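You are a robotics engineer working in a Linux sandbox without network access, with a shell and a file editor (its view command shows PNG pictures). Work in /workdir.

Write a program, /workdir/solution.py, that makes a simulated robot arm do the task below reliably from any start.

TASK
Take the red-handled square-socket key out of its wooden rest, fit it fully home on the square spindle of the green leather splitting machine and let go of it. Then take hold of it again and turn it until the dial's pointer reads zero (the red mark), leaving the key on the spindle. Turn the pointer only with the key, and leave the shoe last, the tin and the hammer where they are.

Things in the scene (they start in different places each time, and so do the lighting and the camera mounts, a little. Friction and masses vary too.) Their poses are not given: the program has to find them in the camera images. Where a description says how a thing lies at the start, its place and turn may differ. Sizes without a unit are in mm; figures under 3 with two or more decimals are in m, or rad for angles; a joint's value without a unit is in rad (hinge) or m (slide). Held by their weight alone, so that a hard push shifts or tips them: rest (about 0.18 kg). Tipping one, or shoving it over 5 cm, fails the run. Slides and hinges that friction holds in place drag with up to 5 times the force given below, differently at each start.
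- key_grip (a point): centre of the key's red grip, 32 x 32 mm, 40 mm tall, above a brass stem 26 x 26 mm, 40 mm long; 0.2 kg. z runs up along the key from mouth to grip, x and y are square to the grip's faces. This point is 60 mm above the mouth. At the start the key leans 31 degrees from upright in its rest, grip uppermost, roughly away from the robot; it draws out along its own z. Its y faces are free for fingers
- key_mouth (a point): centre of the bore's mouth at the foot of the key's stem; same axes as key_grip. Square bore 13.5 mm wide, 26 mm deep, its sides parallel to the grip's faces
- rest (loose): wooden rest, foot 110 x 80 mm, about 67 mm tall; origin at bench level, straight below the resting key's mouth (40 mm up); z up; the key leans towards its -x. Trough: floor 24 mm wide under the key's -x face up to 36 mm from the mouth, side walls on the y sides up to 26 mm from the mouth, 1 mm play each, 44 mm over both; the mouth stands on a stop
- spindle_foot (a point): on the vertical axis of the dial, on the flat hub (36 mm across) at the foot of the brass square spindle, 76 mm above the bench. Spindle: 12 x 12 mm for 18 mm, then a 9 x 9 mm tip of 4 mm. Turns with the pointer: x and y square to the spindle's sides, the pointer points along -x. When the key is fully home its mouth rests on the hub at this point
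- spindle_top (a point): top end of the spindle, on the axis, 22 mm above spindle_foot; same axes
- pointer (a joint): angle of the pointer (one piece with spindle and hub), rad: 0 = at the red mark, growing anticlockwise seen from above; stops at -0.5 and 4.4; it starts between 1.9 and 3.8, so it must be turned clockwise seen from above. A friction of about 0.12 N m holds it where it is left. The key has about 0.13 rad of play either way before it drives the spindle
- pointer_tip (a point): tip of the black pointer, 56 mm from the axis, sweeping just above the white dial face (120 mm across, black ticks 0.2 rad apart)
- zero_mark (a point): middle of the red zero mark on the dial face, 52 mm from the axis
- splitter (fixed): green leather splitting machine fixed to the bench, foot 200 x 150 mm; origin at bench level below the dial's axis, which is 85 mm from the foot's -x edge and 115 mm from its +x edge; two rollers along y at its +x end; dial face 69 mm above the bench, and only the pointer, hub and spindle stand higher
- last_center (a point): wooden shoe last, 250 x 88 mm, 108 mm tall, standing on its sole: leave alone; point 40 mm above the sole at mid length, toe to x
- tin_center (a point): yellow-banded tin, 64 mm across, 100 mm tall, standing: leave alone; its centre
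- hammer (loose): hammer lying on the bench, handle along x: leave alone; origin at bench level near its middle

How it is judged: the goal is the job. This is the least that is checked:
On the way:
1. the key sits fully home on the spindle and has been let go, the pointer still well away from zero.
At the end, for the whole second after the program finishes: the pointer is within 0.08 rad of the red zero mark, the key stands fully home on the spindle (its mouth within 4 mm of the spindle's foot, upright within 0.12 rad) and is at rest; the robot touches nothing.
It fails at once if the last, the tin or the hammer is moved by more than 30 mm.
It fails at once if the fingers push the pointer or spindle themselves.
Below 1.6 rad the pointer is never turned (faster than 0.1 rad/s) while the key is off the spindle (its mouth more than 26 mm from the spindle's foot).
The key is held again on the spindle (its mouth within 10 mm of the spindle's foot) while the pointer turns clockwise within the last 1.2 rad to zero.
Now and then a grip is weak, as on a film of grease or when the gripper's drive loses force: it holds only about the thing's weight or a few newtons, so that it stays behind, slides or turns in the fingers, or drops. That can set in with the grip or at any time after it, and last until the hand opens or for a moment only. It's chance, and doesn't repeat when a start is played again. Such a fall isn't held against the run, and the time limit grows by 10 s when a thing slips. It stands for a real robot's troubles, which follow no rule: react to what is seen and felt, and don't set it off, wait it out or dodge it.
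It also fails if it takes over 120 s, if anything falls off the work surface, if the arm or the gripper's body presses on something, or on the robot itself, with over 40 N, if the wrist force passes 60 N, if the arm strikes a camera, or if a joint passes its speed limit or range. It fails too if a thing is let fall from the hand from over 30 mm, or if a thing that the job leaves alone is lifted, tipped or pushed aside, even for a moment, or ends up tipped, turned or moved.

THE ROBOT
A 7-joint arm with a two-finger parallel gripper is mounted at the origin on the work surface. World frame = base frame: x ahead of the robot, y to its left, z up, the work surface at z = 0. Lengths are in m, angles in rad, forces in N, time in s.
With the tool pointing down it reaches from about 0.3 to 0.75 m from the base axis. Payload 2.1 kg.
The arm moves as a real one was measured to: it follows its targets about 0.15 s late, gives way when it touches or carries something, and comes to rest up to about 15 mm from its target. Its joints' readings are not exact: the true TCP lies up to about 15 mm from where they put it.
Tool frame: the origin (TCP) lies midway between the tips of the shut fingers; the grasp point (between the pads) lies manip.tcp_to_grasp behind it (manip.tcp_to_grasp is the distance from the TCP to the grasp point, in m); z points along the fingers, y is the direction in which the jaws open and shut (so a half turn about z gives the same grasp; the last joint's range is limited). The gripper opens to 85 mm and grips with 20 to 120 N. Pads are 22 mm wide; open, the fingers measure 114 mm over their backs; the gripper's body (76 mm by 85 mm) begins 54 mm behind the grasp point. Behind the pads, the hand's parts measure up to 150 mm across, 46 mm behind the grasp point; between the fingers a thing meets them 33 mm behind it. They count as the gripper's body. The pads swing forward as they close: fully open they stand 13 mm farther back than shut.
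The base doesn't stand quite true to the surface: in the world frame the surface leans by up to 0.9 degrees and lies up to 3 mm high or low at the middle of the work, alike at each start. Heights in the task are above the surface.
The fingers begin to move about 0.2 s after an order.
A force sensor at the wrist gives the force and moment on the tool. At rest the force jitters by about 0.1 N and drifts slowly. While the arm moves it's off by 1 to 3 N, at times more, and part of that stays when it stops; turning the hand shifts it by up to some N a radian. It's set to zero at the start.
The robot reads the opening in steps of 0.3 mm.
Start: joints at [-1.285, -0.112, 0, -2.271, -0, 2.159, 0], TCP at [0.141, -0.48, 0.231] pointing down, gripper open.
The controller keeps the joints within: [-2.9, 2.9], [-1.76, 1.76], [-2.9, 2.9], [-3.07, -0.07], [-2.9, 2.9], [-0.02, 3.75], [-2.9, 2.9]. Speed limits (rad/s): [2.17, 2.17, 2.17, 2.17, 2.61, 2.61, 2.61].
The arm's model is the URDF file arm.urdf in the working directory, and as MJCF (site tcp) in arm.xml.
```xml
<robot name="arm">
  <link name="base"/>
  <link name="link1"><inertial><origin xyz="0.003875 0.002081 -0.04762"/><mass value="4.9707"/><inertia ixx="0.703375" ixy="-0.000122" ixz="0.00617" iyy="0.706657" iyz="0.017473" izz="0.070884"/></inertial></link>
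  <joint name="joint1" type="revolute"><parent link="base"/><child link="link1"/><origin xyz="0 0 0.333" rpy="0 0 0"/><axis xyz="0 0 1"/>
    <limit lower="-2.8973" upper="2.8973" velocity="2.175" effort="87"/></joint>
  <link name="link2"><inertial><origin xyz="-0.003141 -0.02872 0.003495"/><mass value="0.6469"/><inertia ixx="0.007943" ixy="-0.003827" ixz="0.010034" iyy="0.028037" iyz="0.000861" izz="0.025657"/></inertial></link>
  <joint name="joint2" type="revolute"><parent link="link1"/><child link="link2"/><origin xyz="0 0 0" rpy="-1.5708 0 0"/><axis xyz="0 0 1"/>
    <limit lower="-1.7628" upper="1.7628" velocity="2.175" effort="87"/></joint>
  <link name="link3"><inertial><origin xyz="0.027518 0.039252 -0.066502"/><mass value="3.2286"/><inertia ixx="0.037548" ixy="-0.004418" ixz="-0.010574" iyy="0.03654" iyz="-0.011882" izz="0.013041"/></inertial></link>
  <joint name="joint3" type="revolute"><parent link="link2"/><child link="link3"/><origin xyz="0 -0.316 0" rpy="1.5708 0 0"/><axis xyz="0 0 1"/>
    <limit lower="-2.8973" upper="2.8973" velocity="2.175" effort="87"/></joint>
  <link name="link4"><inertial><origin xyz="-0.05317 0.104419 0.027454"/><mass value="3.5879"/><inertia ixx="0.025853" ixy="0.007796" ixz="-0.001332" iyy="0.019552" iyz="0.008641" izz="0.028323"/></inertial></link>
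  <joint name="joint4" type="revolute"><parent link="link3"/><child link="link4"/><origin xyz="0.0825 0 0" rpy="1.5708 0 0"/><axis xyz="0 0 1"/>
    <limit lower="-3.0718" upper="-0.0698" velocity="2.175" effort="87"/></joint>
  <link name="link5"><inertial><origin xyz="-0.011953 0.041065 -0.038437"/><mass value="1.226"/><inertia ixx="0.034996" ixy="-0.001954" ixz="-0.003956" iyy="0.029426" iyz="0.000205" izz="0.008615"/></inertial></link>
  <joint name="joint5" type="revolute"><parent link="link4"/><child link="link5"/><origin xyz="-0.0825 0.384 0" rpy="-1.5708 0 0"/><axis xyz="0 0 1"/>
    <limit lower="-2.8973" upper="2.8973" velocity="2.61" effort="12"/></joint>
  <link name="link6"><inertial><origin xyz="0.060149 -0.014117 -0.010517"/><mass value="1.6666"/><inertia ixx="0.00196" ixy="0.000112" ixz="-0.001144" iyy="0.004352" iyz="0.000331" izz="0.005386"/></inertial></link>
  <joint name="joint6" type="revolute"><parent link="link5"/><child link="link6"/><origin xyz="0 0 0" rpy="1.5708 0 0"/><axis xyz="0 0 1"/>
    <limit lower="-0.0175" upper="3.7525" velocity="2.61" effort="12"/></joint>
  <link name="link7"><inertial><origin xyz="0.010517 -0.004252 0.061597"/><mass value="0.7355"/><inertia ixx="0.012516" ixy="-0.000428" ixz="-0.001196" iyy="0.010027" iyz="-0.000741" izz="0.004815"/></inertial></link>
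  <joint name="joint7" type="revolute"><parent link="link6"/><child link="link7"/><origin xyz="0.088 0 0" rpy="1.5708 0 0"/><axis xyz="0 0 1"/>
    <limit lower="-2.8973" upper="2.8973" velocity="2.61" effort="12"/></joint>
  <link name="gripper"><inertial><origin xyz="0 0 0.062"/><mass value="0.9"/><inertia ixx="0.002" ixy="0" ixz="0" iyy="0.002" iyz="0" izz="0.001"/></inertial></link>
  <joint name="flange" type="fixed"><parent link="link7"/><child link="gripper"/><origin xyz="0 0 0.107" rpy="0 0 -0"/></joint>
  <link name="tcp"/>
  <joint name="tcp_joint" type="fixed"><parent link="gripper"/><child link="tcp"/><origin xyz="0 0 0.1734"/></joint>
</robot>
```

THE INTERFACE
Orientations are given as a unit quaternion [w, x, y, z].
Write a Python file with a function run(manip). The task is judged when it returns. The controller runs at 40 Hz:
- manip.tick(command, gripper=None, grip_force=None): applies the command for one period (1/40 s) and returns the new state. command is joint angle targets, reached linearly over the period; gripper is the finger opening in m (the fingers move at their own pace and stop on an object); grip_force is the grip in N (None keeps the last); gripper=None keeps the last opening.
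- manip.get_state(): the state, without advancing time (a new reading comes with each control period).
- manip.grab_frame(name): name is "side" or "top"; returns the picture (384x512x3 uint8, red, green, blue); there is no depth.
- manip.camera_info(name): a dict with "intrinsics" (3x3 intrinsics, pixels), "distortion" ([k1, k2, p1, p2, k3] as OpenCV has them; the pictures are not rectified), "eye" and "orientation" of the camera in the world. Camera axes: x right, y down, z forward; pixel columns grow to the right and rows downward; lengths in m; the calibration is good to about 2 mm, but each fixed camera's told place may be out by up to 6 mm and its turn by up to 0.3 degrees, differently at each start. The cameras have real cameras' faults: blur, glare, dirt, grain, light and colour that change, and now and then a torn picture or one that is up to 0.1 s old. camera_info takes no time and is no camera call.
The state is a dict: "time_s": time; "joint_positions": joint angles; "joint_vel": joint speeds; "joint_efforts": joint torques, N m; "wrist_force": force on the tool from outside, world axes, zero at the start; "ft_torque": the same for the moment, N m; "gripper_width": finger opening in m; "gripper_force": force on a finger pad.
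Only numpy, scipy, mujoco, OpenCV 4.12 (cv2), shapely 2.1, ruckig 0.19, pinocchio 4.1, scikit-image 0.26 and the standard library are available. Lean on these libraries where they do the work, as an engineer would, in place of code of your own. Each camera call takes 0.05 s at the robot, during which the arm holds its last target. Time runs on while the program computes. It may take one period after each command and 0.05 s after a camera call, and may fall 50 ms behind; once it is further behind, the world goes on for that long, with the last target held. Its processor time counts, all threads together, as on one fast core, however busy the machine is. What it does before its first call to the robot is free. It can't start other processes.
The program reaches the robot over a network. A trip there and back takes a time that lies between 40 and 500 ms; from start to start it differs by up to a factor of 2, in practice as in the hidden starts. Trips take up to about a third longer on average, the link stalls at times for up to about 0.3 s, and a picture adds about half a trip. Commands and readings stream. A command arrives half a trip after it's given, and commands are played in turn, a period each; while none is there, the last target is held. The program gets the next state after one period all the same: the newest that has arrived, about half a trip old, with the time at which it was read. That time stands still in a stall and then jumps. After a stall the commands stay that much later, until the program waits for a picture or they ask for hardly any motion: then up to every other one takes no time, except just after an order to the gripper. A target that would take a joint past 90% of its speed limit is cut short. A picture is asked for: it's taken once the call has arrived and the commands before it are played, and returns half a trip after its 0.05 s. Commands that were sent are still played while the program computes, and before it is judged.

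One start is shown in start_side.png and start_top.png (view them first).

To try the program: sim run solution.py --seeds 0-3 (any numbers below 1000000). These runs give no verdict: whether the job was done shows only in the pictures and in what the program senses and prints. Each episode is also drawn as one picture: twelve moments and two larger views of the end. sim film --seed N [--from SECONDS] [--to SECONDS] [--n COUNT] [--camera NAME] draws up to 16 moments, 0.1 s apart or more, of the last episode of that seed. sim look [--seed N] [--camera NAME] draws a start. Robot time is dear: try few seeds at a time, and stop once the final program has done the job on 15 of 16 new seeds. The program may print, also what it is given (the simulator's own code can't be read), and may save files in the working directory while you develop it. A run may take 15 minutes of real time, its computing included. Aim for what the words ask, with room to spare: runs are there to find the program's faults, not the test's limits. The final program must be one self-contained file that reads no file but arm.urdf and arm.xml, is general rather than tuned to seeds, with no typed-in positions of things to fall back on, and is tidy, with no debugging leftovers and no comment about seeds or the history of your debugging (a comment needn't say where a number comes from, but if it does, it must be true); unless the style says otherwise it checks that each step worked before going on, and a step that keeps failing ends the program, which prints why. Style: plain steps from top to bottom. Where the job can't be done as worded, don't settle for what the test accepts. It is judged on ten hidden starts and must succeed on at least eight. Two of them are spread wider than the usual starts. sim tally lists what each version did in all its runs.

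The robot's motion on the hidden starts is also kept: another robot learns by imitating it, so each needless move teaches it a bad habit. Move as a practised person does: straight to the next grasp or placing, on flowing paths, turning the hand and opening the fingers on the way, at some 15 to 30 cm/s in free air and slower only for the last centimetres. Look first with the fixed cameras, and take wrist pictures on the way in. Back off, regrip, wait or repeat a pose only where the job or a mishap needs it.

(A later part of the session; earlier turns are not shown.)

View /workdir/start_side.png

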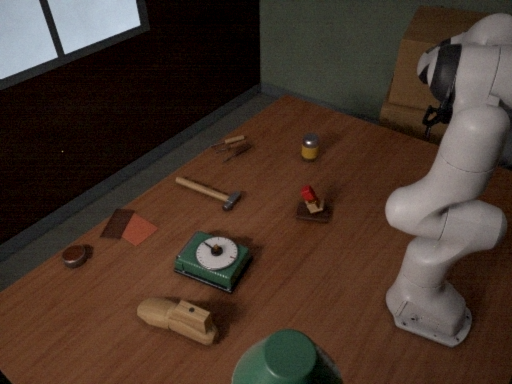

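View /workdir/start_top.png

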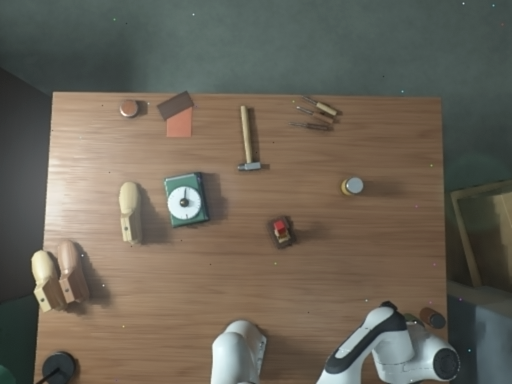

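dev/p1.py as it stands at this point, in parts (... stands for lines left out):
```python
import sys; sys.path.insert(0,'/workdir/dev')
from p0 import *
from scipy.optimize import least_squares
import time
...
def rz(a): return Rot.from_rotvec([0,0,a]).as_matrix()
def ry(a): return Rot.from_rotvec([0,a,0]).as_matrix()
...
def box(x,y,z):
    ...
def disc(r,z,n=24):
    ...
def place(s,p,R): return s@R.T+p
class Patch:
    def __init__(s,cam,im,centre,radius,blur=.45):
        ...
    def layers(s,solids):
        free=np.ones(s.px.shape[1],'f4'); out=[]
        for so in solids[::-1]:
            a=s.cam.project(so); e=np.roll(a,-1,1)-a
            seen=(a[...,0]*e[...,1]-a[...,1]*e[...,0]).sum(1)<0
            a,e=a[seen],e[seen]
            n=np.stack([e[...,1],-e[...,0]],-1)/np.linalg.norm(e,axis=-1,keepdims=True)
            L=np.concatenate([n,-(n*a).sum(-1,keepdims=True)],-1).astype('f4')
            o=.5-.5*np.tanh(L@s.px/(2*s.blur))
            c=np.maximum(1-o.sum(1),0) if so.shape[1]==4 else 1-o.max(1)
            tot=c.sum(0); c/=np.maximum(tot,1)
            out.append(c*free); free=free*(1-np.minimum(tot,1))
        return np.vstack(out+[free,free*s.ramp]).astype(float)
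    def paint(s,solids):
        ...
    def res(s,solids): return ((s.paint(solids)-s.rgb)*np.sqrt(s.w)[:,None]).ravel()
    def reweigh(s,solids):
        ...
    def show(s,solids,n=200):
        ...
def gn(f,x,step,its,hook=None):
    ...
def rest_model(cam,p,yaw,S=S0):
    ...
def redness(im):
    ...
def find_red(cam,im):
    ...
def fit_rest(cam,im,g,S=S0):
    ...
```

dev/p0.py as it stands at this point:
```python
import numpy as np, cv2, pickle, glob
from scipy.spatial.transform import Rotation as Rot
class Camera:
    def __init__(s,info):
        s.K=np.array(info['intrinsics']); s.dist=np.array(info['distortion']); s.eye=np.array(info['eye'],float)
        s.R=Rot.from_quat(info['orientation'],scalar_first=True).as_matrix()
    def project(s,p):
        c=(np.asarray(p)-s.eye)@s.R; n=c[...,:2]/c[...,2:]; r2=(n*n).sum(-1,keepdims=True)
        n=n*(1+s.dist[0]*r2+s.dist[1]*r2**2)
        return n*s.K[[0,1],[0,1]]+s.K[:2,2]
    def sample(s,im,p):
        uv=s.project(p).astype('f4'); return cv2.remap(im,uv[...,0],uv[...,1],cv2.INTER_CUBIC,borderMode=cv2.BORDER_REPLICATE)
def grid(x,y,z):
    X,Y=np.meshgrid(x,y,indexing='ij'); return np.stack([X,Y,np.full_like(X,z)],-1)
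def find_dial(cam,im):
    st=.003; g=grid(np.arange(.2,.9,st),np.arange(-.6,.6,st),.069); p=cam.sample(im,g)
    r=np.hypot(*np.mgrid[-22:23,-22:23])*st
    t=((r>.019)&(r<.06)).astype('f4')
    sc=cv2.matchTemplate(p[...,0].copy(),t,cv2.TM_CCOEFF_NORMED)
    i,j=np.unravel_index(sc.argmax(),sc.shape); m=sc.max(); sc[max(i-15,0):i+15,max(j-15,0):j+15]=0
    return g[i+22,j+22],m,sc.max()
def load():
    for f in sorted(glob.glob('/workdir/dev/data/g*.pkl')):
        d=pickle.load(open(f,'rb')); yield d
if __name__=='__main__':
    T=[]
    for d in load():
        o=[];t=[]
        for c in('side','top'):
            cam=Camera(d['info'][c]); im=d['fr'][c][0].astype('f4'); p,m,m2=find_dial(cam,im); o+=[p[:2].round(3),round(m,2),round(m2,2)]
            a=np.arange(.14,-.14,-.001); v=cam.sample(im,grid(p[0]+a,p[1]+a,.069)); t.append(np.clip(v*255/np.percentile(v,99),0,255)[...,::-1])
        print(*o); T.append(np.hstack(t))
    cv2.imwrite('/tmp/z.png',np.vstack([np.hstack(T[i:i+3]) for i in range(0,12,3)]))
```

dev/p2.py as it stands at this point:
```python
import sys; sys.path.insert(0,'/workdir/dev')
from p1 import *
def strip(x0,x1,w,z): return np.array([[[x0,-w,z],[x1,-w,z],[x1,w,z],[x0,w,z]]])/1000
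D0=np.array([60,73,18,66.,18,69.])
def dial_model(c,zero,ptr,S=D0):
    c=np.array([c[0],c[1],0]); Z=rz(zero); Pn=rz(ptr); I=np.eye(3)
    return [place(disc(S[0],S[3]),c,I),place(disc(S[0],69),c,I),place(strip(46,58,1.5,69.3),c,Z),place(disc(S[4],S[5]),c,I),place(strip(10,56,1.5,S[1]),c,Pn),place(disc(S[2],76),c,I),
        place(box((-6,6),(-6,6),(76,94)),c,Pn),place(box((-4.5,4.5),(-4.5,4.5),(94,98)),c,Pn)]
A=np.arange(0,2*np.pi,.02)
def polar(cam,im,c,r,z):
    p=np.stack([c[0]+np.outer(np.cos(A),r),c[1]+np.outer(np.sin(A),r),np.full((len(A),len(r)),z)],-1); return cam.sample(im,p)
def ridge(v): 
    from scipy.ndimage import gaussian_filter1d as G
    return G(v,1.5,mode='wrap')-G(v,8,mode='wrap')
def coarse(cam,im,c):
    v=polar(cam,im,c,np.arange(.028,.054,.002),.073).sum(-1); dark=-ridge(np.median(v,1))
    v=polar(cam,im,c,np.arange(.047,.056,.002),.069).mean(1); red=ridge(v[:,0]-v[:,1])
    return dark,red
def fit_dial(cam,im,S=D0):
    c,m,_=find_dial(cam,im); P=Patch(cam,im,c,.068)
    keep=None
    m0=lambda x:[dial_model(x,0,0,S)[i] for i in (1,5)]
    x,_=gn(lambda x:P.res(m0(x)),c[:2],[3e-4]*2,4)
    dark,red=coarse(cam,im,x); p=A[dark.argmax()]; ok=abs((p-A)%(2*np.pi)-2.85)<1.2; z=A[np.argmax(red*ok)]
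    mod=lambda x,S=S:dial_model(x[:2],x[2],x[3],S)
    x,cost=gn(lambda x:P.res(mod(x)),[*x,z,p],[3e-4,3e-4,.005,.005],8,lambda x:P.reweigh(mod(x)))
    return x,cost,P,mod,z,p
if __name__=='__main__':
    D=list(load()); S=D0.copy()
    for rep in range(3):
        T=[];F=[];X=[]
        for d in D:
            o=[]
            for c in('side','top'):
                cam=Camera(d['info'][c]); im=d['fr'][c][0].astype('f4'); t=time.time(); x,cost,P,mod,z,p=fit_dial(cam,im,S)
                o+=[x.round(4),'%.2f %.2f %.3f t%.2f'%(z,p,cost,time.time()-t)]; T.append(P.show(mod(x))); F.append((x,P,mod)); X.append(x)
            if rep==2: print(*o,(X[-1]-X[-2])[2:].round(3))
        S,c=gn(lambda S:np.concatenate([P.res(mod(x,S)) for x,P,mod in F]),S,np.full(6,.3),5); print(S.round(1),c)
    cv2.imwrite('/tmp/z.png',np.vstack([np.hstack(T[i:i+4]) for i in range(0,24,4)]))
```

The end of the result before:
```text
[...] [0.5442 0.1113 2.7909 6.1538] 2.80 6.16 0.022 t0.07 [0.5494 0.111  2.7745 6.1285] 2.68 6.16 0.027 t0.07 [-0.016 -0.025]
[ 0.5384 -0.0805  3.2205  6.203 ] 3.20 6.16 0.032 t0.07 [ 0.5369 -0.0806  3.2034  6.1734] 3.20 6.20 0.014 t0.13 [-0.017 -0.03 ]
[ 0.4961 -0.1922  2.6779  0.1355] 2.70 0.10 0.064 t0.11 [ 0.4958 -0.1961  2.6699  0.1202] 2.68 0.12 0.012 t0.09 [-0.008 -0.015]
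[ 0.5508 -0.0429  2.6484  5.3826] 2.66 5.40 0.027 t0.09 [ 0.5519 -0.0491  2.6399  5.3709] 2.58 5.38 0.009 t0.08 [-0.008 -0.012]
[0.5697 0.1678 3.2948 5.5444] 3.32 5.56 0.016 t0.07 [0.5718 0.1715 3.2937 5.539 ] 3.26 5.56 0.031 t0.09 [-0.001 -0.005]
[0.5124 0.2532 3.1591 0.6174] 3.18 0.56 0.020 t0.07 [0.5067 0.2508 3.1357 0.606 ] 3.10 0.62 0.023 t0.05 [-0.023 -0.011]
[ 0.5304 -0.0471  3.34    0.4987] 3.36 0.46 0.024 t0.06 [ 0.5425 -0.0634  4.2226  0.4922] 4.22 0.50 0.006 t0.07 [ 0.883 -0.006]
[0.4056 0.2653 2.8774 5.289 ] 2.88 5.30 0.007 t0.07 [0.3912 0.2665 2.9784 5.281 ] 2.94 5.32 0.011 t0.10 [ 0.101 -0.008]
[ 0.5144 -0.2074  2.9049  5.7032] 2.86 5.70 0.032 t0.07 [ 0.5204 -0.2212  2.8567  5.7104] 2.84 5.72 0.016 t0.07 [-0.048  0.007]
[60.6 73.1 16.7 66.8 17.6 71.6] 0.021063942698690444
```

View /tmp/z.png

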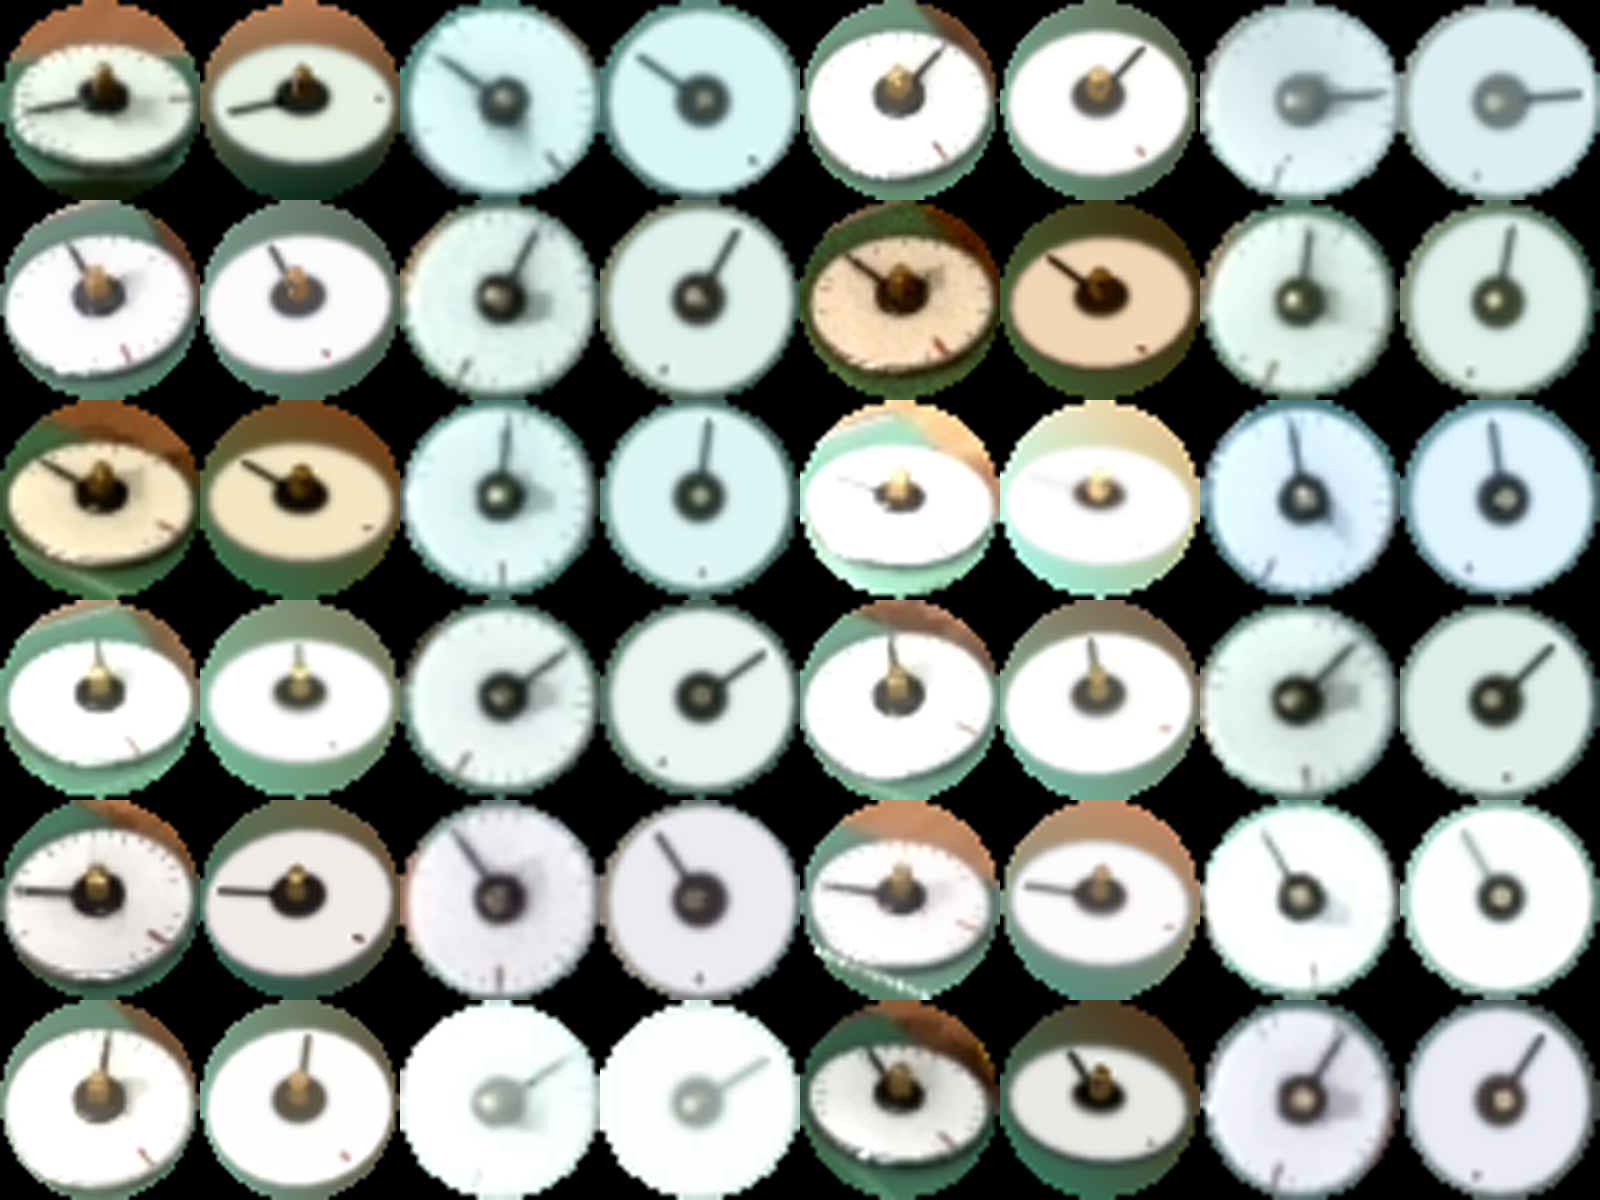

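```bash
cd /workdir; python - <<'E'
s=open('dev/p1.py').read()
s=s.replace("c=np.maximum(1-o.sum(1),0) if so","c=np.maximum(1-o[:,:2]-o[:,2:],0).prod(1) if so")
open('dev/p1.py','w').write(s)
cut=lambda f:'\n'.join(l for l in open(f).read().split("if __name__")[0].split('\n') if not l.startswith(('from p','import sys')))
open('dev/lib.txt','w').write(cut('dev/p0.py')+cut('dev/p1.py')+cut('dev/p2.py'))
E
cat > dev/e1.txt <<'E'
import mujoco
M=mujoco.MjModel.from_xml_path('arm.xml'); DD=mujoco.MjData(M)
def fk(q):
    DD.qpos[:]=q; mujoco.mj_kinematics(M,DD); mujoco.mj_comPos(M,DD); R=DD.site_xmat[0].reshape(3,3).copy(); p=DD.site_xpos[0]-.0187*R[:,2]
    J=np.zeros((6,7)); mujoco.mj_jac(M,DD,J[:3],J[3:],p,M.site_bodyid[0]); return p,R,J
def ik(p,R,q,n=30):
    q=q.copy()
    for i in range(n):
        a,B,J=fk(q); e=np.r_[p-a,Rot.from_matrix(R@B.T).as_rotvec()]; W=np.diag([1,1,.3,1,1,1,1])
        dq=W@J.T@np.linalg.solve(J@W@J.T+1e-5*np.eye(6),e); q+=dq/max(1,abs(dq).max()/.3)
        if abs(e).max()<1e-5: break
    return q
def run(m):
    L=[];PI=[]; st={'q':m.get_state()['joint_positions'].copy(),'tag':''}
    info={c:m.camera_info(c) for c in('side','top')}; cams={c:Camera(info[c]) for c in info}
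    def tick(q,**k):
        s=m.tick(q,**k); st['q']=q; L.append((st['tag'],q.copy(),s)); return s
    def pic(tag):
        for c in cams: PI.append((tag,c,m.grab_frame(c),m.get_state()))
    def hold(t,**k):
        for i in range(int(t*40)): tick(st['q'],**k)
    sm=lambda n:(lambda u:u**3*(10-15*u+6*u*u))(np.arange(1,n+1)/n)
    def jm(q,t):
        a=st['q']
        for u in sm(int(t*40)): tick(a+(q-a)*u)
    def lm(p,t):
        a,R,_=fk(st['q'])
        for u in sm(int(t*40)): tick(ik(a+(p-a)*u,R,st['q']))
    def settle(p,R,t):
        a,B,_=fk(st['q'])
        for i in range(int(t*40)):
            x,X,_=fk(L[-1][2]['joint_positions']); a=a+.04*(p-x); B=Rot.from_rotvec(.04*Rot.from_matrix(R@X.T).as_rotvec()).as_matrix()@B; tick(ik(a,B,st['q']))
    try:
        pic('start'); K=[];Dl=[]
        for tag,c,im,_ in PI:
            im=im.astype('f4'); K.append(fit_rest(cams[c],im,find_red(cams[c],im)[0])[0]); Dl.append(fit_dial(cams[c],im)[0])
        k=np.mean(K,0); dl=np.mean(Dl,0); print(K,Dl)
        g=np.array([k[0],k[1],.0914]); R=rz(k[2]-np.pi)@np.diag([1,-1,-1]); KR=rz(k[2])@ry(-LEAN)
        q=ik(g+[0,0,.07],R,np.array([0,.2,0,-2,0,2.2,0.])); st['tag']='go'; jm(q,3); st['tag']='h'; hold(1); st['tag']='settle'; settle(g+[0,0,.07],R,2); pic('hover')
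        st['tag']='down'; lm(fk(st['q'])[0]-[0,0,.066],1); settle(g+[0,0,.004],R,1.5); pic('at')
        st['tag']='close'; hold(1.5,gripper=0,grip_force=80); pic('closed')
        st['tag']='lift'; lm(fk(st['q'])[0]+.07*KR[:,2],1.5); hold(.5); pic('lifted')
        az=dl[3]+np.pi/2*np.ceil((np.radians(200)-dl[3])/(np.pi/2)); R2=rz(az)@KR.T@R; p=np.array([dl[0],dl[1],.098+.064+.02])
        st['tag']='carry'; jm(ik(p,R2,st['q']),2.5); hold(.5); st['tag']='settle2'; settle(p,R2,2); pic('over')
        st['tag']='circle'; a,B,_=fk(st['q'])
        for i in range(200): r=min(i/80,1)*.003; tick(ik(a+[r*np.cos(i*.08),r*np.sin(i*.08),0],B,st['q']))
        lm(a,.5); hold(.5); st['tag']='touch'; f0=L[-1][2]['wrist_force']
        for i in range(260):
            s=tick(ik(a-[0,0,i*.00025],B,st['q']))
            if s['wrist_force'][2]-f0[2]>10: break
        hold(1); pic('touch'); st['tag']='circle2'; a=fk(st['q'])[0]
        for i in range(200): r=min(i/80,1)*.004; tick(ik(a+[r*np.cos(i*.08),r*np.sin(i*.08),0],B,st['q']))
        pic('end')
    finally:
        pickle.dump(dict(L=L,PI=PI,info=info),open('dev/data/e%d.pkl'%time.time_ns(),'wb'))
E
cat dev/lib.txt dev/e1.txt > dev/e1.py; sim run dev/e1.py --seeds 1-2; ls pics; python -c "import matplotlib; print(matplotlib.__version__)"
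```

```text
seed 1: ran (42.24 s, 0.38 s of it while the program computed)
  peaks (forces smoothed over 0.04 s; joint_speed as a share of its limit): {'wrist_N': 11.57, 'joint_speed': 0.74}
  printed:
    [array([0.6653165 , 0.20995863, 2.74769753]), array([0.66201586, 0.2161923 , 2.75052306])] [array([ 0.54176723, -0.11793031,  3.81427532,  0.97092343]), array([ 0.53788464, -0.10964949,  3.81113525,  0.92119104])]
seed 2: ran (40.24 s, 0.28 s of it while the program computed)
  peaks (forces smoothed over 0.04 s; joint_speed as a share of its limit): {'wrist_N': 14.28, 'joint_speed': 0.42}
  printed:
    [array([ 0.49977264, -0.06573726,  3.04466206]), array([ 0.49772636, -0.07008124,  2.97944742])] [array([0.60037826, 0.19592578, 2.68043642, 5.84100396]), array([0.59933302, 0.1939024 , 2.68767658, 5.80398908])]
seed 1 drawn, picture: /workdir/pics/film_14_1.png
seed 2 drawn, picture: /workdir/pics/film_14_2.png
2 run
film_14_1.png
film_14_2.png
Traceback (most recent call last):
  File "<string>", line 1, in <module>
    import matplotlib; print(matplotlib.__version__)
    ^^^^^^^^^^^^^^^^^
ModuleNotFoundError: No module named 'matplotlib'
```

View /workdir/pics/film_14_1.png

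```bash
cd /workdir; cat > dev/plot.py <<'E'
import numpy as np,cv2
def plot(t,ys,title,marks=(),W=1700,H=220):
    im=np.full((H,W,3),255,'u1'); ys=np.array(ys).reshape(len(t),-1); lo,hi=np.nanmin(ys),np.nanmax(ys); hi+=1e-9
    X=lambda t_:50+(t_-t[0])/(t[-1]-t[0])*(W-60); Y=lambda y:H-15-(y-lo)/(hi-lo)*(H-30)
    st=10**np.floor(np.log10((hi-lo)/2)); st*=2 if (hi-lo)/st>10 else 1
    for v in np.arange(np.ceil(lo/st)*st,hi,st): cv2.line(im,(50,int(Y(v))),(W,int(Y(v))),(225,)*3); cv2.putText(im,'%.3g'%round(v,6),(0,int(Y(v))+4),0,.4,(0,0,0))
    for v in np.arange(np.ceil(t[0]),t[-1]): cv2.line(im,(int(X(v)),0),(int(X(v)),H),(235,)*3); cv2.putText(im,'%d'%v,(int(X(v)),H-2),0,.35,(0,0,0))
    for k,(tt,n) in enumerate(marks): cv2.line(im,(int(X(tt)),0),(int(X(tt)),H),(150,)*3); cv2.putText(im,n,(int(X(tt)),22+10*(k%2)),0,.4,(90,)*3)
    for y,c in zip(ys.T,[(0,0,255),(0,160,0),(255,0,0),(0,160,255),(200,0,200),(160,160,0),(0,0,0)]): cv2.polylines(im,[np.int32(np.c_[X(t),Y(y)]*16)],False,c,1,cv2.LINE_AA,4)
    cv2.putText(im,title,(55,11),0,.45,(0,0,0)); return im
E
cat > dev/a1.py <<'E'
import sys; sys.path.insert(0,'dev')
from e1 import *; from plot import plot
for n,f in enumerate(sorted(glob.glob('dev/data/e*.pkl'))):
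    d=pickle.load(open(f,'rb')); L=d['L']; t=np.array([s['time_s'] for _,_,s in L]); g=lambda k:np.array([s[k] for _,_,s in L])
    qc=np.array([q for _,q,_ in L]); q=g('joint_positions'); pc=np.array([fk(a)[0] for a in qc])*1e3; p=np.array([fk(a)[0] for a in q])*1e3
    mk=[(t[i],L[i][0]) for i in range(len(L)) if i==0 or L[i][0]!=L[i-1][0]]
    i=[l[0] for l in L].index('circle')
    cv2.imwrite('/tmp/a%d.png'%n,np.vstack([plot(t,np.clip(p-pc,-20,20),'p-pc',mk),plot(t,np.clip(q-qc,-.04,.04),'q-qc',mk),plot(t,g('wrist_force'),'F',mk),plot(t,g('ft_torque'),'T',mk),plot(t,np.c_[g('gripper_width')*1e3,g('gripper_force')],'grip',mk,H=120),
      plot(t[i:],np.clip(np.c_[p[i:]-p[i],pc[i:]-pc[i]],-35,10),'p, pc',mk,H=400),plot(t[i:],g('wrist_force')[i:],'F',mk)]))
    T=[]
    for tag,c,im,s in d['PI'][2:]:
        cam=Camera(d['info'][c]); a=fk(s['joint_positions'])[0]; u,v=cam.project(a); z=cv2.warpAffine(im[...,::-1],np.array([[4,0,150-4*u],[0,4,170-4*v]]),(300,300),flags=cv2.INTER_CUBIC); cv2.circle(z,(150,170),2,(0,255,255),-1); T.append(z)
    cv2.imwrite('/tmp/b%d.png'%n,np.vstack([np.hstack(T[::2]),np.hstack(T[1::2])]))
cv2.imwrite('/tmp/z.png',np.vstack([cv2.imread('/tmp/b%d.png'%n) for n in (0,1)]))
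E
python dev/a1.py
```

View /tmp/z.png

View /tmp/a0.png

View /tmp/a1.png

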